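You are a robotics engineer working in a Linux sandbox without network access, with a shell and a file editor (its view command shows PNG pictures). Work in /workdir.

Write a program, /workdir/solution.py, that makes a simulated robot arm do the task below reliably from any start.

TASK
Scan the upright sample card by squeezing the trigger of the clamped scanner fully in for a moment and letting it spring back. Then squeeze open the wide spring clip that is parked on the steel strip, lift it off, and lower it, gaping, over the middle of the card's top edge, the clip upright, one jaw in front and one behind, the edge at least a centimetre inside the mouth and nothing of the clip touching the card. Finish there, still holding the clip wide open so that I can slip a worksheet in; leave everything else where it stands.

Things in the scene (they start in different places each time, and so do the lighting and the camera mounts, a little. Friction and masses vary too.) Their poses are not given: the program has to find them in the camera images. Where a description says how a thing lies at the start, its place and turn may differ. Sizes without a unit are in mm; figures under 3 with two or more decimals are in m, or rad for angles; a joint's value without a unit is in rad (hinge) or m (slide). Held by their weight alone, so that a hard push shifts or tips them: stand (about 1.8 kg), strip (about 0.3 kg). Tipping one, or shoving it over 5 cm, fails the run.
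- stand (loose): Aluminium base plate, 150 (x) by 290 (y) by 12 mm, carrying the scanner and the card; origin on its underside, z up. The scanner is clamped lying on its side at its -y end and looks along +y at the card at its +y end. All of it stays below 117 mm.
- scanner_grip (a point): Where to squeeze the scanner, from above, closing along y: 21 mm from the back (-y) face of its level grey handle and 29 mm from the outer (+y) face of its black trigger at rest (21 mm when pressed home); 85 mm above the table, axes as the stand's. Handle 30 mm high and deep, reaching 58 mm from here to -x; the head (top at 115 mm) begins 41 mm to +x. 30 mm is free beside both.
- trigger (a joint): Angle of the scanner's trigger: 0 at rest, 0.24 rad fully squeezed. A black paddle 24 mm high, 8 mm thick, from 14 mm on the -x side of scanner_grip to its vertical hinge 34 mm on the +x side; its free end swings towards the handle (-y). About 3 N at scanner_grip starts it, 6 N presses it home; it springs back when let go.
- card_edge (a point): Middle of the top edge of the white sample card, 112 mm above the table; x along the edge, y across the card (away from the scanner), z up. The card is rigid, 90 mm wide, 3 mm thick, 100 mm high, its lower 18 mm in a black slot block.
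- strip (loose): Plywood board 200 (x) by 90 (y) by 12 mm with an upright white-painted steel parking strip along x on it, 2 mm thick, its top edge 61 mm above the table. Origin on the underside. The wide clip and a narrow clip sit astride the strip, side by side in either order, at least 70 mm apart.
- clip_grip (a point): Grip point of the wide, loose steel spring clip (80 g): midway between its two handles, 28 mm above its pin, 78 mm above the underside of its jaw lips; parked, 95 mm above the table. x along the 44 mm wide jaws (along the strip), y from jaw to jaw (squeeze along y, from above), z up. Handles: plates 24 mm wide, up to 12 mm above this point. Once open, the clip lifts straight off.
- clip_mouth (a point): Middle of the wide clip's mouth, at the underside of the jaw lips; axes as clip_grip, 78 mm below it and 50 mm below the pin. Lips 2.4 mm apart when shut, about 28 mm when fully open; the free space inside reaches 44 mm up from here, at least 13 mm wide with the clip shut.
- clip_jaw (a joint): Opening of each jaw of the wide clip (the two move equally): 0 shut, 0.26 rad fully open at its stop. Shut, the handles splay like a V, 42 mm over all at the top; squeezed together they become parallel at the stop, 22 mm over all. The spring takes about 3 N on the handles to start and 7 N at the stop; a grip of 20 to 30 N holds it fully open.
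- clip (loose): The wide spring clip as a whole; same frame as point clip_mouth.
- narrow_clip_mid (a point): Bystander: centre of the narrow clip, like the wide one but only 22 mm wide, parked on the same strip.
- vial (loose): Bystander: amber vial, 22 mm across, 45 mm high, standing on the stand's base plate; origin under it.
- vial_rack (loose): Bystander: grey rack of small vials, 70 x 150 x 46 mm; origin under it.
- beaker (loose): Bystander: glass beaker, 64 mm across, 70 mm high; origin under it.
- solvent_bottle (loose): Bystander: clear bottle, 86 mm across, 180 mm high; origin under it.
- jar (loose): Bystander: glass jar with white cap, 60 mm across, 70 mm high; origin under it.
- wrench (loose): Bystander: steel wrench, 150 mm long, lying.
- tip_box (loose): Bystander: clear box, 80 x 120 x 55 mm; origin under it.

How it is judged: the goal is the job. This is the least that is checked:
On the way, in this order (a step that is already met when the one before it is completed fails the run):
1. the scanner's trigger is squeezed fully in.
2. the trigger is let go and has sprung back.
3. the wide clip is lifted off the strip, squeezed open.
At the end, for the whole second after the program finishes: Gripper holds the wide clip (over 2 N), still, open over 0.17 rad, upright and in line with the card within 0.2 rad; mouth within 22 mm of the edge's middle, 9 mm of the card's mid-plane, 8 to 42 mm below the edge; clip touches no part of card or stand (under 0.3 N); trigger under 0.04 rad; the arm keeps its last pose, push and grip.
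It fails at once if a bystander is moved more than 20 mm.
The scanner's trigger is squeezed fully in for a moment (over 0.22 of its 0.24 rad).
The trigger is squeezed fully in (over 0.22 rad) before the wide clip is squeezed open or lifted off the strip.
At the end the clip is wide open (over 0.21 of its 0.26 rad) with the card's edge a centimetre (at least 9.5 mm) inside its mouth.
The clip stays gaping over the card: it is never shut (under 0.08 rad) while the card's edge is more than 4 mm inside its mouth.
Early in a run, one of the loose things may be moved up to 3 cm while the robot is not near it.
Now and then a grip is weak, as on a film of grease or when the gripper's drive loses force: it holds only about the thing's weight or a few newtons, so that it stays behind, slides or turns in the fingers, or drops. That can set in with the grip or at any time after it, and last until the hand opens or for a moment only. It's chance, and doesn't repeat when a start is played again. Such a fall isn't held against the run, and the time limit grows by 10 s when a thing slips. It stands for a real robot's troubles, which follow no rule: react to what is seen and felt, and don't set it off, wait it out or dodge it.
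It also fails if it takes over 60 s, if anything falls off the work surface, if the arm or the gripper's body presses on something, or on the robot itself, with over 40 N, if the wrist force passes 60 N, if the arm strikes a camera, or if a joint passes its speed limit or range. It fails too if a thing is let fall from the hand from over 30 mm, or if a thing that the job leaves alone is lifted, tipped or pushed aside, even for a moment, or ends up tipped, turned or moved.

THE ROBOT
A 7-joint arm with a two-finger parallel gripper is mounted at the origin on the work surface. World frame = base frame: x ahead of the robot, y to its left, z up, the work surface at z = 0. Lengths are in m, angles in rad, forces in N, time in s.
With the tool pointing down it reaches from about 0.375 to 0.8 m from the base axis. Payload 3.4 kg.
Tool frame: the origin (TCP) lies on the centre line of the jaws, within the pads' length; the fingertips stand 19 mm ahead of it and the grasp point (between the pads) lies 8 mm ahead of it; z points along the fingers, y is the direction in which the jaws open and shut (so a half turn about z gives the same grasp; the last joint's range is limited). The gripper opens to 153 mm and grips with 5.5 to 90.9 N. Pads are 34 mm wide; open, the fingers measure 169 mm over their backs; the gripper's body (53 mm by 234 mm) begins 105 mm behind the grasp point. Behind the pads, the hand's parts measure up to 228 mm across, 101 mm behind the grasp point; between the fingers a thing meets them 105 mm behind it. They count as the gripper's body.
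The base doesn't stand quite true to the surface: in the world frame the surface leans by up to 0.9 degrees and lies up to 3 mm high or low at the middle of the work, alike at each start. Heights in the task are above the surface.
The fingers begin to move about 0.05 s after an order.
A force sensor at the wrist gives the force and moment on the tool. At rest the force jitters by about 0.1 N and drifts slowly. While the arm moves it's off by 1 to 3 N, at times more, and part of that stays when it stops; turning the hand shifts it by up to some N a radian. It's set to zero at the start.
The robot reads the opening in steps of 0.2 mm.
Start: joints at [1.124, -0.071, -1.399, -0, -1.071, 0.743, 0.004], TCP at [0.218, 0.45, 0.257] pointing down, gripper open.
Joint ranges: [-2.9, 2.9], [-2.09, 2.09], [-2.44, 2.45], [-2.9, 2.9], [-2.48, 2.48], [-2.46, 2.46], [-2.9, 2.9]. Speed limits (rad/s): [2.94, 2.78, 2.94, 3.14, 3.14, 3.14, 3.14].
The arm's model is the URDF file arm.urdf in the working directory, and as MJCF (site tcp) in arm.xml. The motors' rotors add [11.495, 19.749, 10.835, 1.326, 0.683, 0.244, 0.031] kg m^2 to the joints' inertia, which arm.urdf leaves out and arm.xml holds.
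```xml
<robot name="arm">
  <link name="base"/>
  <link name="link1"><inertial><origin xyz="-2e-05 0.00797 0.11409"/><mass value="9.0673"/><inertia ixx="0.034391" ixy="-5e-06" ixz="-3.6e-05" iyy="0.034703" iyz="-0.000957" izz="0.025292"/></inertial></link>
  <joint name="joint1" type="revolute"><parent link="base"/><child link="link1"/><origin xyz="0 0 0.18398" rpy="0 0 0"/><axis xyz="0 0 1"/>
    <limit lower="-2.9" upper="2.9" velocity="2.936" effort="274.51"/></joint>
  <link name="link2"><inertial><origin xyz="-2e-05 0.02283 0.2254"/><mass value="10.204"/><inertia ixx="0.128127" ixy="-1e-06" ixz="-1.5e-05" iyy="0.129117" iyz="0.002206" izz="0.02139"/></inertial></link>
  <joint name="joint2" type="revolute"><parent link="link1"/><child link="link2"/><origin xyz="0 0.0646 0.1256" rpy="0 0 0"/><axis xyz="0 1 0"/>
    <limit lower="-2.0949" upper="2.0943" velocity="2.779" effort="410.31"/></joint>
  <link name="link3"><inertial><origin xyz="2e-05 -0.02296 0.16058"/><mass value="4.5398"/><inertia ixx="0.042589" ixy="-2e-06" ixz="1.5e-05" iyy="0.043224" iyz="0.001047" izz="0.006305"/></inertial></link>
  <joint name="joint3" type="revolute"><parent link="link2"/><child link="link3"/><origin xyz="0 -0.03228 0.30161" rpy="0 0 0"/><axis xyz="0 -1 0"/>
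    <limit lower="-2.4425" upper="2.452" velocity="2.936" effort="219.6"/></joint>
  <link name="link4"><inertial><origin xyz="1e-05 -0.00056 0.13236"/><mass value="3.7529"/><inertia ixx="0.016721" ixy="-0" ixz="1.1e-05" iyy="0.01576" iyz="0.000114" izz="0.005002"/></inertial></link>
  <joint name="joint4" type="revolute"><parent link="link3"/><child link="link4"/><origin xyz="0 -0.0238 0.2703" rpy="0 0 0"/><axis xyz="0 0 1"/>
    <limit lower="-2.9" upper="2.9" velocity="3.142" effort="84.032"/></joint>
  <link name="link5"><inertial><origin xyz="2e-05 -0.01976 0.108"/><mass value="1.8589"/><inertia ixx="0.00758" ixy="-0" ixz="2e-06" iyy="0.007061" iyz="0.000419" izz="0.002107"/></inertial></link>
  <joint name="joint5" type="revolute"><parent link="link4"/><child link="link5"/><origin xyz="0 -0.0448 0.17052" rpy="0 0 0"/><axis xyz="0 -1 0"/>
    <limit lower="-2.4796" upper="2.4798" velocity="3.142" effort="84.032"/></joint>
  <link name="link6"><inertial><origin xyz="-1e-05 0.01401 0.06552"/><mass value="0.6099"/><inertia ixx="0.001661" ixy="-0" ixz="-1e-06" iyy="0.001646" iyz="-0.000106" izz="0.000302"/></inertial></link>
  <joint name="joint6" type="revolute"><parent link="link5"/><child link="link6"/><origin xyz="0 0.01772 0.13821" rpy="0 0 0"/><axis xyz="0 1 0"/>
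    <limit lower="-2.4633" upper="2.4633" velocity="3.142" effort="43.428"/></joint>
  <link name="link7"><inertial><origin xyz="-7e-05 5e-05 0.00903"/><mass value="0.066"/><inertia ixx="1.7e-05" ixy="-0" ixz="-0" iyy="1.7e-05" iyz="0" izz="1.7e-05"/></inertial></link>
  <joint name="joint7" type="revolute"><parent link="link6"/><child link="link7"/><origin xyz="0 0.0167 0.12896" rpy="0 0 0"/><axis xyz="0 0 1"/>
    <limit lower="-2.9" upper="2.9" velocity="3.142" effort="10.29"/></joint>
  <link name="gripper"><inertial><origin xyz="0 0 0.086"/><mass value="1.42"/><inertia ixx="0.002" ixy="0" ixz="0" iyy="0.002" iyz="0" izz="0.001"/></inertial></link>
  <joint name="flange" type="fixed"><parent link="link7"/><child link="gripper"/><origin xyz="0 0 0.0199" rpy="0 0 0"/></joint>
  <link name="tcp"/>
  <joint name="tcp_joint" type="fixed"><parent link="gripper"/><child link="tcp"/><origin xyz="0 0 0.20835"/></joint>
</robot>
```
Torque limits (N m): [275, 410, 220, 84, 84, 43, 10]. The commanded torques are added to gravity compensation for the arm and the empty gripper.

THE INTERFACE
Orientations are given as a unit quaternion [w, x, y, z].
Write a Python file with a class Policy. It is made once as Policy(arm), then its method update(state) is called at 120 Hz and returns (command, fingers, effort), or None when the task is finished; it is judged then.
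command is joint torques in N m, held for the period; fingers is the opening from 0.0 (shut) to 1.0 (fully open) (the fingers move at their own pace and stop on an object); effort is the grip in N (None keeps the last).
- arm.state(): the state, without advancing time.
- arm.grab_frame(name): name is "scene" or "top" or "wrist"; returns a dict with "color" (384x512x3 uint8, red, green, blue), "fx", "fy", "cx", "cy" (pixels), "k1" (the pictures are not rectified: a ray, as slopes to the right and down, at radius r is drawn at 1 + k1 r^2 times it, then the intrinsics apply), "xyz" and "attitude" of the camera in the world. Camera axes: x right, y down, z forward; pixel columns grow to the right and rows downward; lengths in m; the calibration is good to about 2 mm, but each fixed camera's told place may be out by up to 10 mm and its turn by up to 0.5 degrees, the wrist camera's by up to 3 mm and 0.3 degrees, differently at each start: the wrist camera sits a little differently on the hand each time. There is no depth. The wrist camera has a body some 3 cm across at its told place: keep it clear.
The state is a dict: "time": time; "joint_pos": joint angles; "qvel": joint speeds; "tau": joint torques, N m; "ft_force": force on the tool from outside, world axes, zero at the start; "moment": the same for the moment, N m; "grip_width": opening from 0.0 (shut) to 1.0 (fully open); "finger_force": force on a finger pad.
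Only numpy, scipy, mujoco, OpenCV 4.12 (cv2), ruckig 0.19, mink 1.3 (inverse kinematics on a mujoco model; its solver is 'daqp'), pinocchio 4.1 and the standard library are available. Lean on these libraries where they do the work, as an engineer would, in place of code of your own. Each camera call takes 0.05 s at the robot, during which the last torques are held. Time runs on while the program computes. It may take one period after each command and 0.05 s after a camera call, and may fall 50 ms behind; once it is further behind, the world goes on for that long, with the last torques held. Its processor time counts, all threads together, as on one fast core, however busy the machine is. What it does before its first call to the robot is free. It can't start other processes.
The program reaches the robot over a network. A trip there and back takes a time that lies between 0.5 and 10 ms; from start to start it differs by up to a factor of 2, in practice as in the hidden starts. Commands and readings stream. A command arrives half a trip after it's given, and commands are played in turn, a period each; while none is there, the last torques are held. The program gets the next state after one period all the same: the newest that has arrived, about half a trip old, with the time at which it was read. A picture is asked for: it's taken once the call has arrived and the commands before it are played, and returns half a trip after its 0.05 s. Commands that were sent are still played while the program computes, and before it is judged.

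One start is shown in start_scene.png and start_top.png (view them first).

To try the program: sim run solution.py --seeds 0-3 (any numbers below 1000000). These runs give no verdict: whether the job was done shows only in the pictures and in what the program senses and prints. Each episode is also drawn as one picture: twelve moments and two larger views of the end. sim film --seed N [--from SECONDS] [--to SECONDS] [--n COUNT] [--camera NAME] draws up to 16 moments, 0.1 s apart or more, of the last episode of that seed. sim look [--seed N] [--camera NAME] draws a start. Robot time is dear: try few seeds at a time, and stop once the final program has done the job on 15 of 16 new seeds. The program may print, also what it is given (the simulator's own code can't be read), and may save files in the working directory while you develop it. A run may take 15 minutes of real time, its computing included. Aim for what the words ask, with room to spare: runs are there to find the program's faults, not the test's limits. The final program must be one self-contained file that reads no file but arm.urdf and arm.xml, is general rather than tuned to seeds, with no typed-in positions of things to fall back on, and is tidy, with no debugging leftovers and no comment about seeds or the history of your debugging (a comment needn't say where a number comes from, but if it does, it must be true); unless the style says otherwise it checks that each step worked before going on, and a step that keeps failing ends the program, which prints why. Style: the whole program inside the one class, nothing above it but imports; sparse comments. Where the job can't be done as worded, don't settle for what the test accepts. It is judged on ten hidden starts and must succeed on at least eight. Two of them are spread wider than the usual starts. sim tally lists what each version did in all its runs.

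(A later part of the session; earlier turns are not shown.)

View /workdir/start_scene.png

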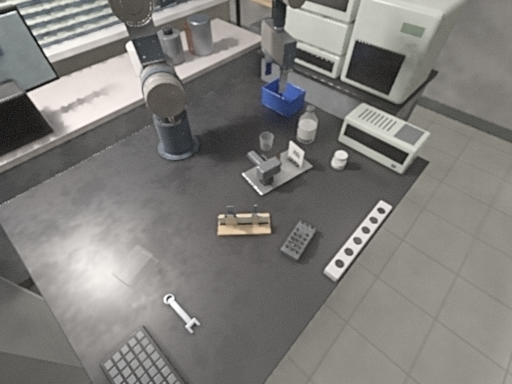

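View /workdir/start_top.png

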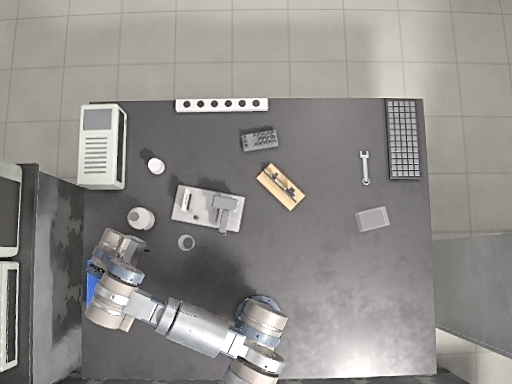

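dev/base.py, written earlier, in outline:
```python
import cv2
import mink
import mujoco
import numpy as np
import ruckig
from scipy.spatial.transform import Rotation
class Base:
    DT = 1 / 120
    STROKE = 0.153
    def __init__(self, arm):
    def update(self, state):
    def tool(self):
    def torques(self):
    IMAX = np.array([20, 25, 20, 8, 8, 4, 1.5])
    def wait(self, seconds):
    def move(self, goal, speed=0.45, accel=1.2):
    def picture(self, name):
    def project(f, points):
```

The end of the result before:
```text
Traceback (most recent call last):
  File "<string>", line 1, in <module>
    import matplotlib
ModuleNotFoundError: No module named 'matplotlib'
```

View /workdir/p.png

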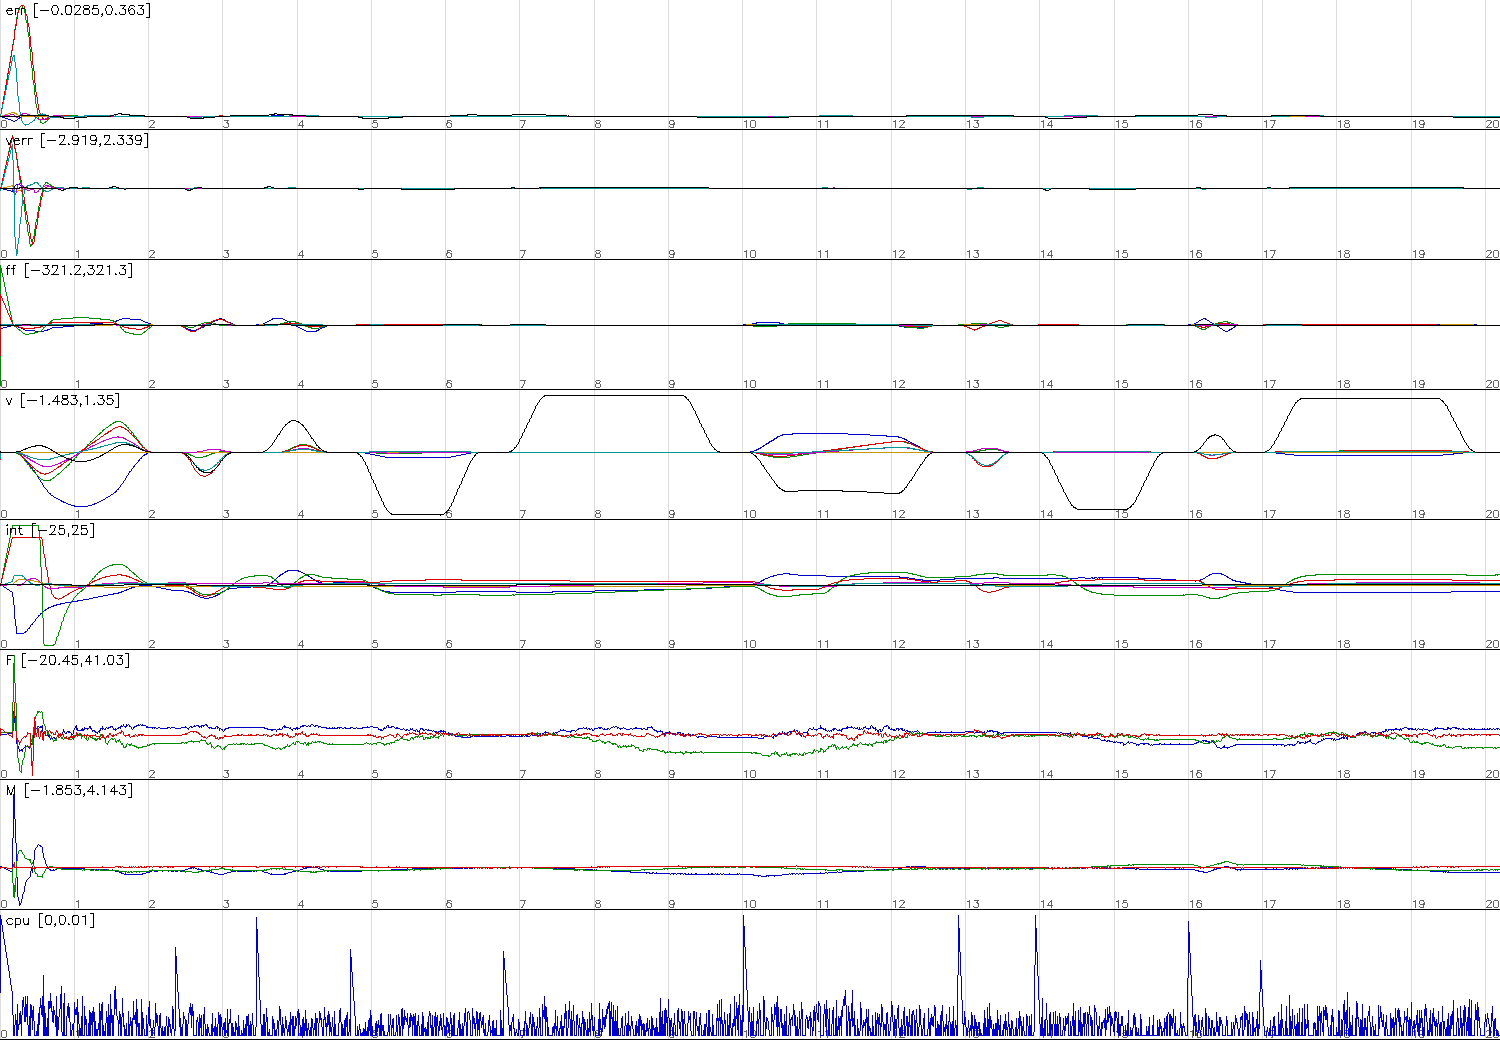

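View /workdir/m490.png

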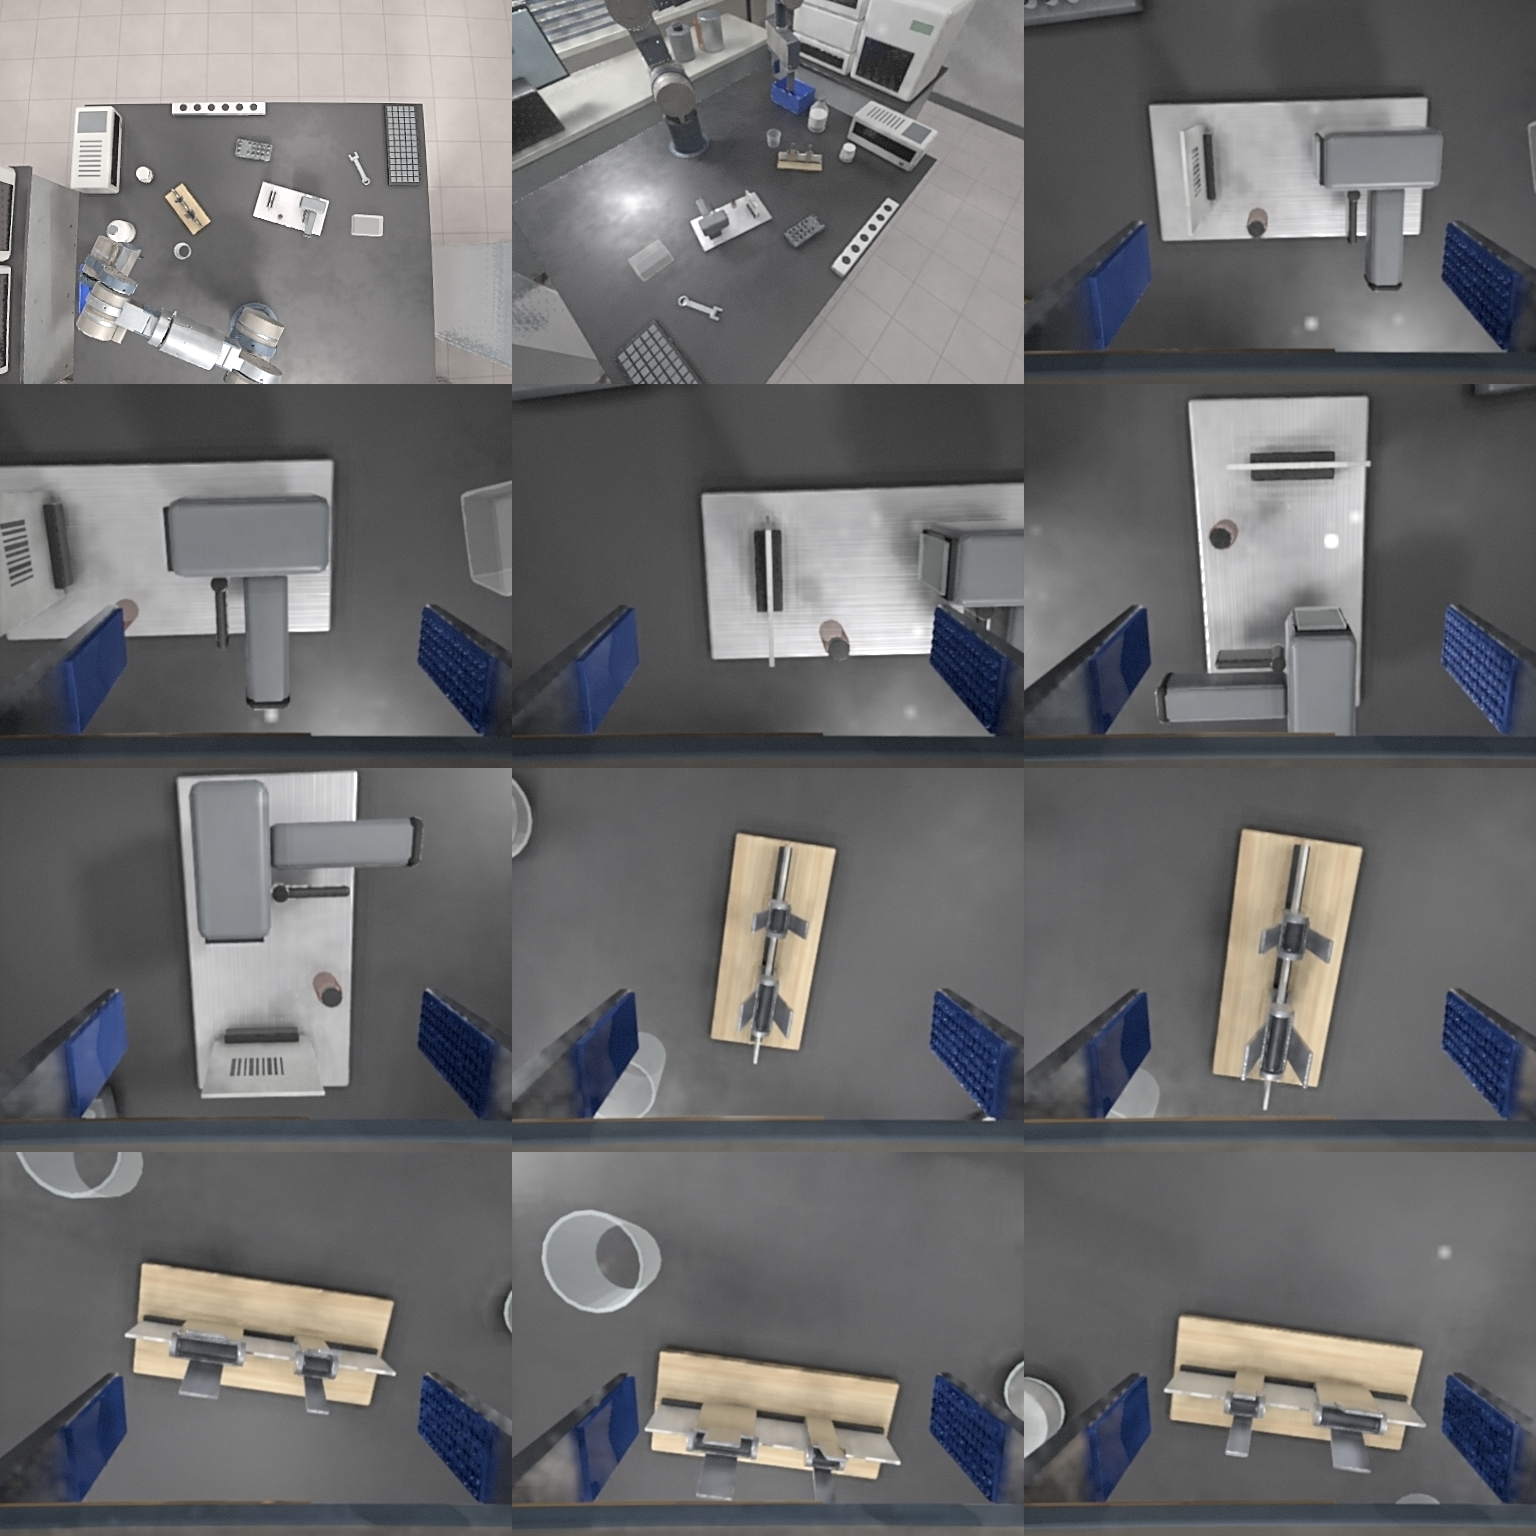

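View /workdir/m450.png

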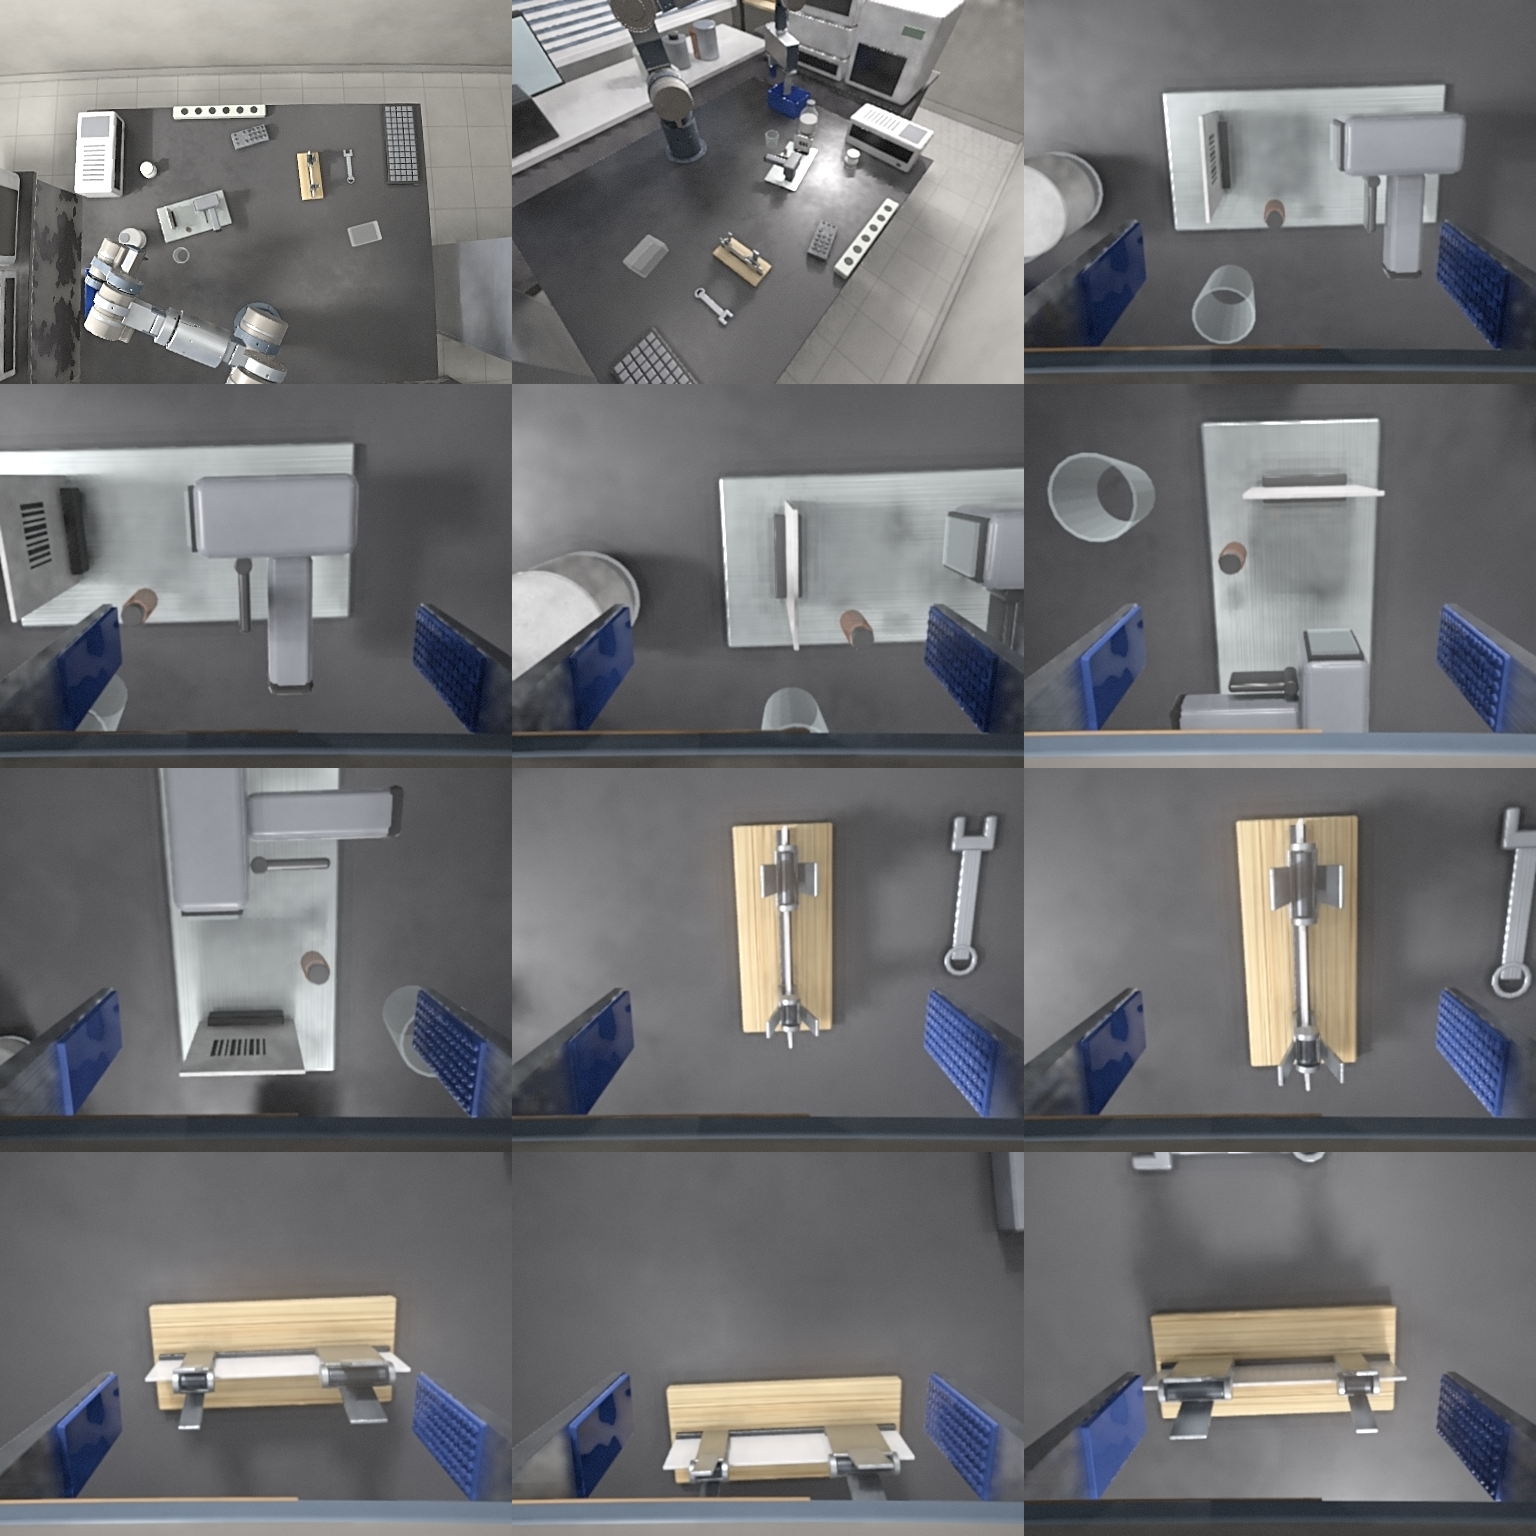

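```bash
cd /workdir; cat > dev/fit0.py <<'E'
import sys;sys.path.insert(0,'dev')
import pickle,numpy as np,cv2
from base import *
from scipy.optimize import least_squares
from scipy.ndimage import map_coordinates
np.set_printoptions(precision=2,suppress=True,linewidth=150)
proj=Base.project
def W(p,P): return P@Rotation.from_euler('ZYX',p[3:6]).as_matrix().T+p[:3]
def cam(f,c):
    g=dict(f);g['xyz']=f['xyz']+f['tool'][1]@c[:3];g['R']=f['R']@Rotation.from_rotvec(c[3:]).as_matrix();return g
def rect(a,b,z,n=24):
    t=np.linspace(-.92,.92,n);P=[];N=[]
    for s in(-1,1):
        P+=[np.c_[t*a/2,t*0+s*b/2,t*0+z],np.c_[t*0+s*a/2,t*b/2,t*0+z]];N+=[np.tile([0,s,0],(n,1)),np.tile([s,0,0],(n,1))]
    return np.vstack(P),np.vstack(N).astype(float)
def fit(fs,p,P,N,ch,free=True):
    x=np.r_[p,np.zeros(6)]
    for r in (25,15,8,4,3):
        obs=[]
        for f in fs:
            g=cam(f,x[6:]);uv=proj(g,W(x,P));T=np.cross(N,[0,0,1]);t=proj(g,W(x,P+T*1e-3))-uv;n=np.c_[t[:,1],-t[:,0]];n/=np.linalg.norm(n,axis=1)[:,None]
            n*=np.sign(((proj(g,W(x,P+N*1e-3))-uv)*n).sum(1))[:,None]
            s=np.arange(-r,r+.01,.25);q=uv[:,None]+s[:,None]*n[:,None]
            I=cv2.GaussianBlur(ch(f['color'].astype('f4')),(0,0),.8)
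            v=map_coordinates(I,[q[...,1],q[...,0]],order=3,mode='nearest');G=-np.gradient(v,axis=1)*4
            k=G.argmax(1);ok=(G.max(1)>8)&(uv[:,1]<335)&(uv[:,1]>3)&(uv[:,0]>3)&(uv[:,0]<508)
            obs.append((f,ok,(uv+s[k][:,None]*n)[ok],n[ok]))
        def res(x):
            return np.concatenate([((proj(cam(f,x[6:]),W(x,P[ok]))-e)*n).sum(1) for f,ok,e,n in obs]+[x[6:9]/(.002 if free else 1e-6)*.5,x[9:]/(.003 if free else 1e-6)*.5,x[4:6]/.02])
        o=least_squares(res,x,loss='cauchy',f_scale=max(.5,r/6),x_scale=1e-3);x=o.x
    return x,np.median(abs(o.fun))
def ortho(f,x,z,xr,yr,st=.0004):
    X,Y=np.meshgrid(np.arange(xr[1],xr[0],-st),np.arange(yr[1],yr[0],-st),indexing='ij')
    uv=proj(cam(f,x[6:]),W(x,np.stack([X,Y,X*0+z],-1))).astype('f4');im=cv2.remap(f['color'][...,::-1].copy(),uv[...,0],uv[...,1],cv2.INTER_CUBIC)
    for v in np.arange(-.2,.2,.01):
        i=int(round((xr[1]-v)/st));j=int(round((yr[1]-v)/st))
        for w in np.arange(-.2,.2,.01):
            jj=int(round((yr[1]-w)/st))
            if 0<=i<im.shape[0] and 0<=jj<im.shape[1]: cv2.circle(im,(jj,i),1,(0,0,255),-1)
        if round(v*100)%2==0:
            cv2.putText(im,str(round(v*1e3)),(0,i+4),0,.35,(0,255,255));cv2.putText(im,str(round(v*1e3)),(j-10,10),0,.35,(0,255,255))
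    return im
if __name__=='__main__':
  out={}
  for n,a,b in ((490,[.49,-.155,0,-.314,0,0],[.49,.275,0,.7,0,0]),(450,[.45,.28,0,.244,0,0],[.615,-.225,0,.05,0,0])):
    pics,L=pickle.load(open(f'data/ex1_{n}.pkl','rb'))
    g=lambda I:I.mean(-1)
    x,m=fit(pics[2:7],np.array(a),*rect(.15,.29,.012),g);print(x*1e3,m)
    for f in pics[2:7]: print('   ',fit([f],x[:6],*rect(.15,.29,.012),g,False)[0][:6]*1e3)
    y,m=fit(pics[7:],np.array(b),*rect(.2,.09,.012),lambda I:I[...,0]);print(y*1e3,m)
    for f in pics[7:]: print('   ',fit([f],y[:6],*rect(.2,.09,.012),lambda I:I[...,0],False)[0][:6]*1e3)
    out[n]=x,y
    cv2.imwrite(f'o{n}.png',np.vstack([np.hstack([ortho(pics[k],x,z,(-.1,.09),(-.16,.14)) for k,z in row]) for row in (((3,.1),(6,.1)),((4,.112),(5,.112)),((2,.112),(3,.115)))]))
    cv2.imwrite(f's{n}.png',np.vstack([np.hstack([ortho(pics[k],y,z,(-.11,.11),(-.05,.05),.0003) for k in range(7,12)]) for z in (.067,.107)]))
  pickle.dump(out,open('data/fit0.pkl','wb'))
E
python dev/fit0.py
```

View /workdir/o490.png

View /workdir/o450.png

View /workdir/s490.png

View /workdir/s450.png

```text
[ 483.39 -156.19   -2.44 -290.3     6.29    4.24   -1.29    3.22    0.01    2.58    4.95    3.44] 0.23810983818897122
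    [ 480.89 -156.     -1.92 -287.45    7.75    4.5 ]
    [ 480.78 -156.25   -1.76 -289.24    3.34   10.96]
    [ 480.85 -156.87   -2.95 -285.78   10.15    2.11]
    [ 484.13 -160.47    7.93 -287.42  232.58   -2.08]
    [ 483.13 -152.29    4.32 -288.7  -160.95    8.48]
[483.25 276.27   3.77 653.84   2.71  10.66  -0.87   3.28   0.01   2.09   5.2    3.32] 0.199374199153763
    [482.94 274.33   4.89 656.25  -0.42   7.85]
    [483.19 274.05   3.99 655.51   3.05  12.93]
    [485.4  276.26   3.79 655.37  10.95  -5.46]
    [485.64 276.15   3.79 655.12   8.28  11.12]
    [481.1  276.3    3.93 656.54  -2.57  16.92]
[461.78 261.84  -1.11 269.86 -29.92  18.22  -3.02   1.44  -0.    -0.59   4.34   3.35] 0.3279215574404965
    [458.37 262.7   -0.33 271.28   0.05 -13.98]
    [ 461.09  265.46   25.09  273.84 -271.32    4.23]
    [458.71 261.4   -4.11 271.42  -1.18  21.38]
    [461.62 259.42  -4.65 272.27   0.65  25.82]
    [460.74 270.    -4.55 271.51   6.5   -6.04]
[ 624.66 -235.7    -2.95   73.98    0.86   -1.55    1.7     0.05    0.05    8.05    2.49    1.59] 0.23503478285027948
    [ 623.15 -234.72   -1.63   75.88    6.91    3.09]
    [ 623.24 -234.86   -1.93   74.67    0.15   12.99]
    [ 623.89 -236.71   -1.76   78.24    0.31  -34.27]
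    [ 623.91 -235.67   -0.96   81.87   -5.3   -62.71]
    [ 625.67 -234.55   -1.84   74.11    1.83   32.18]
```

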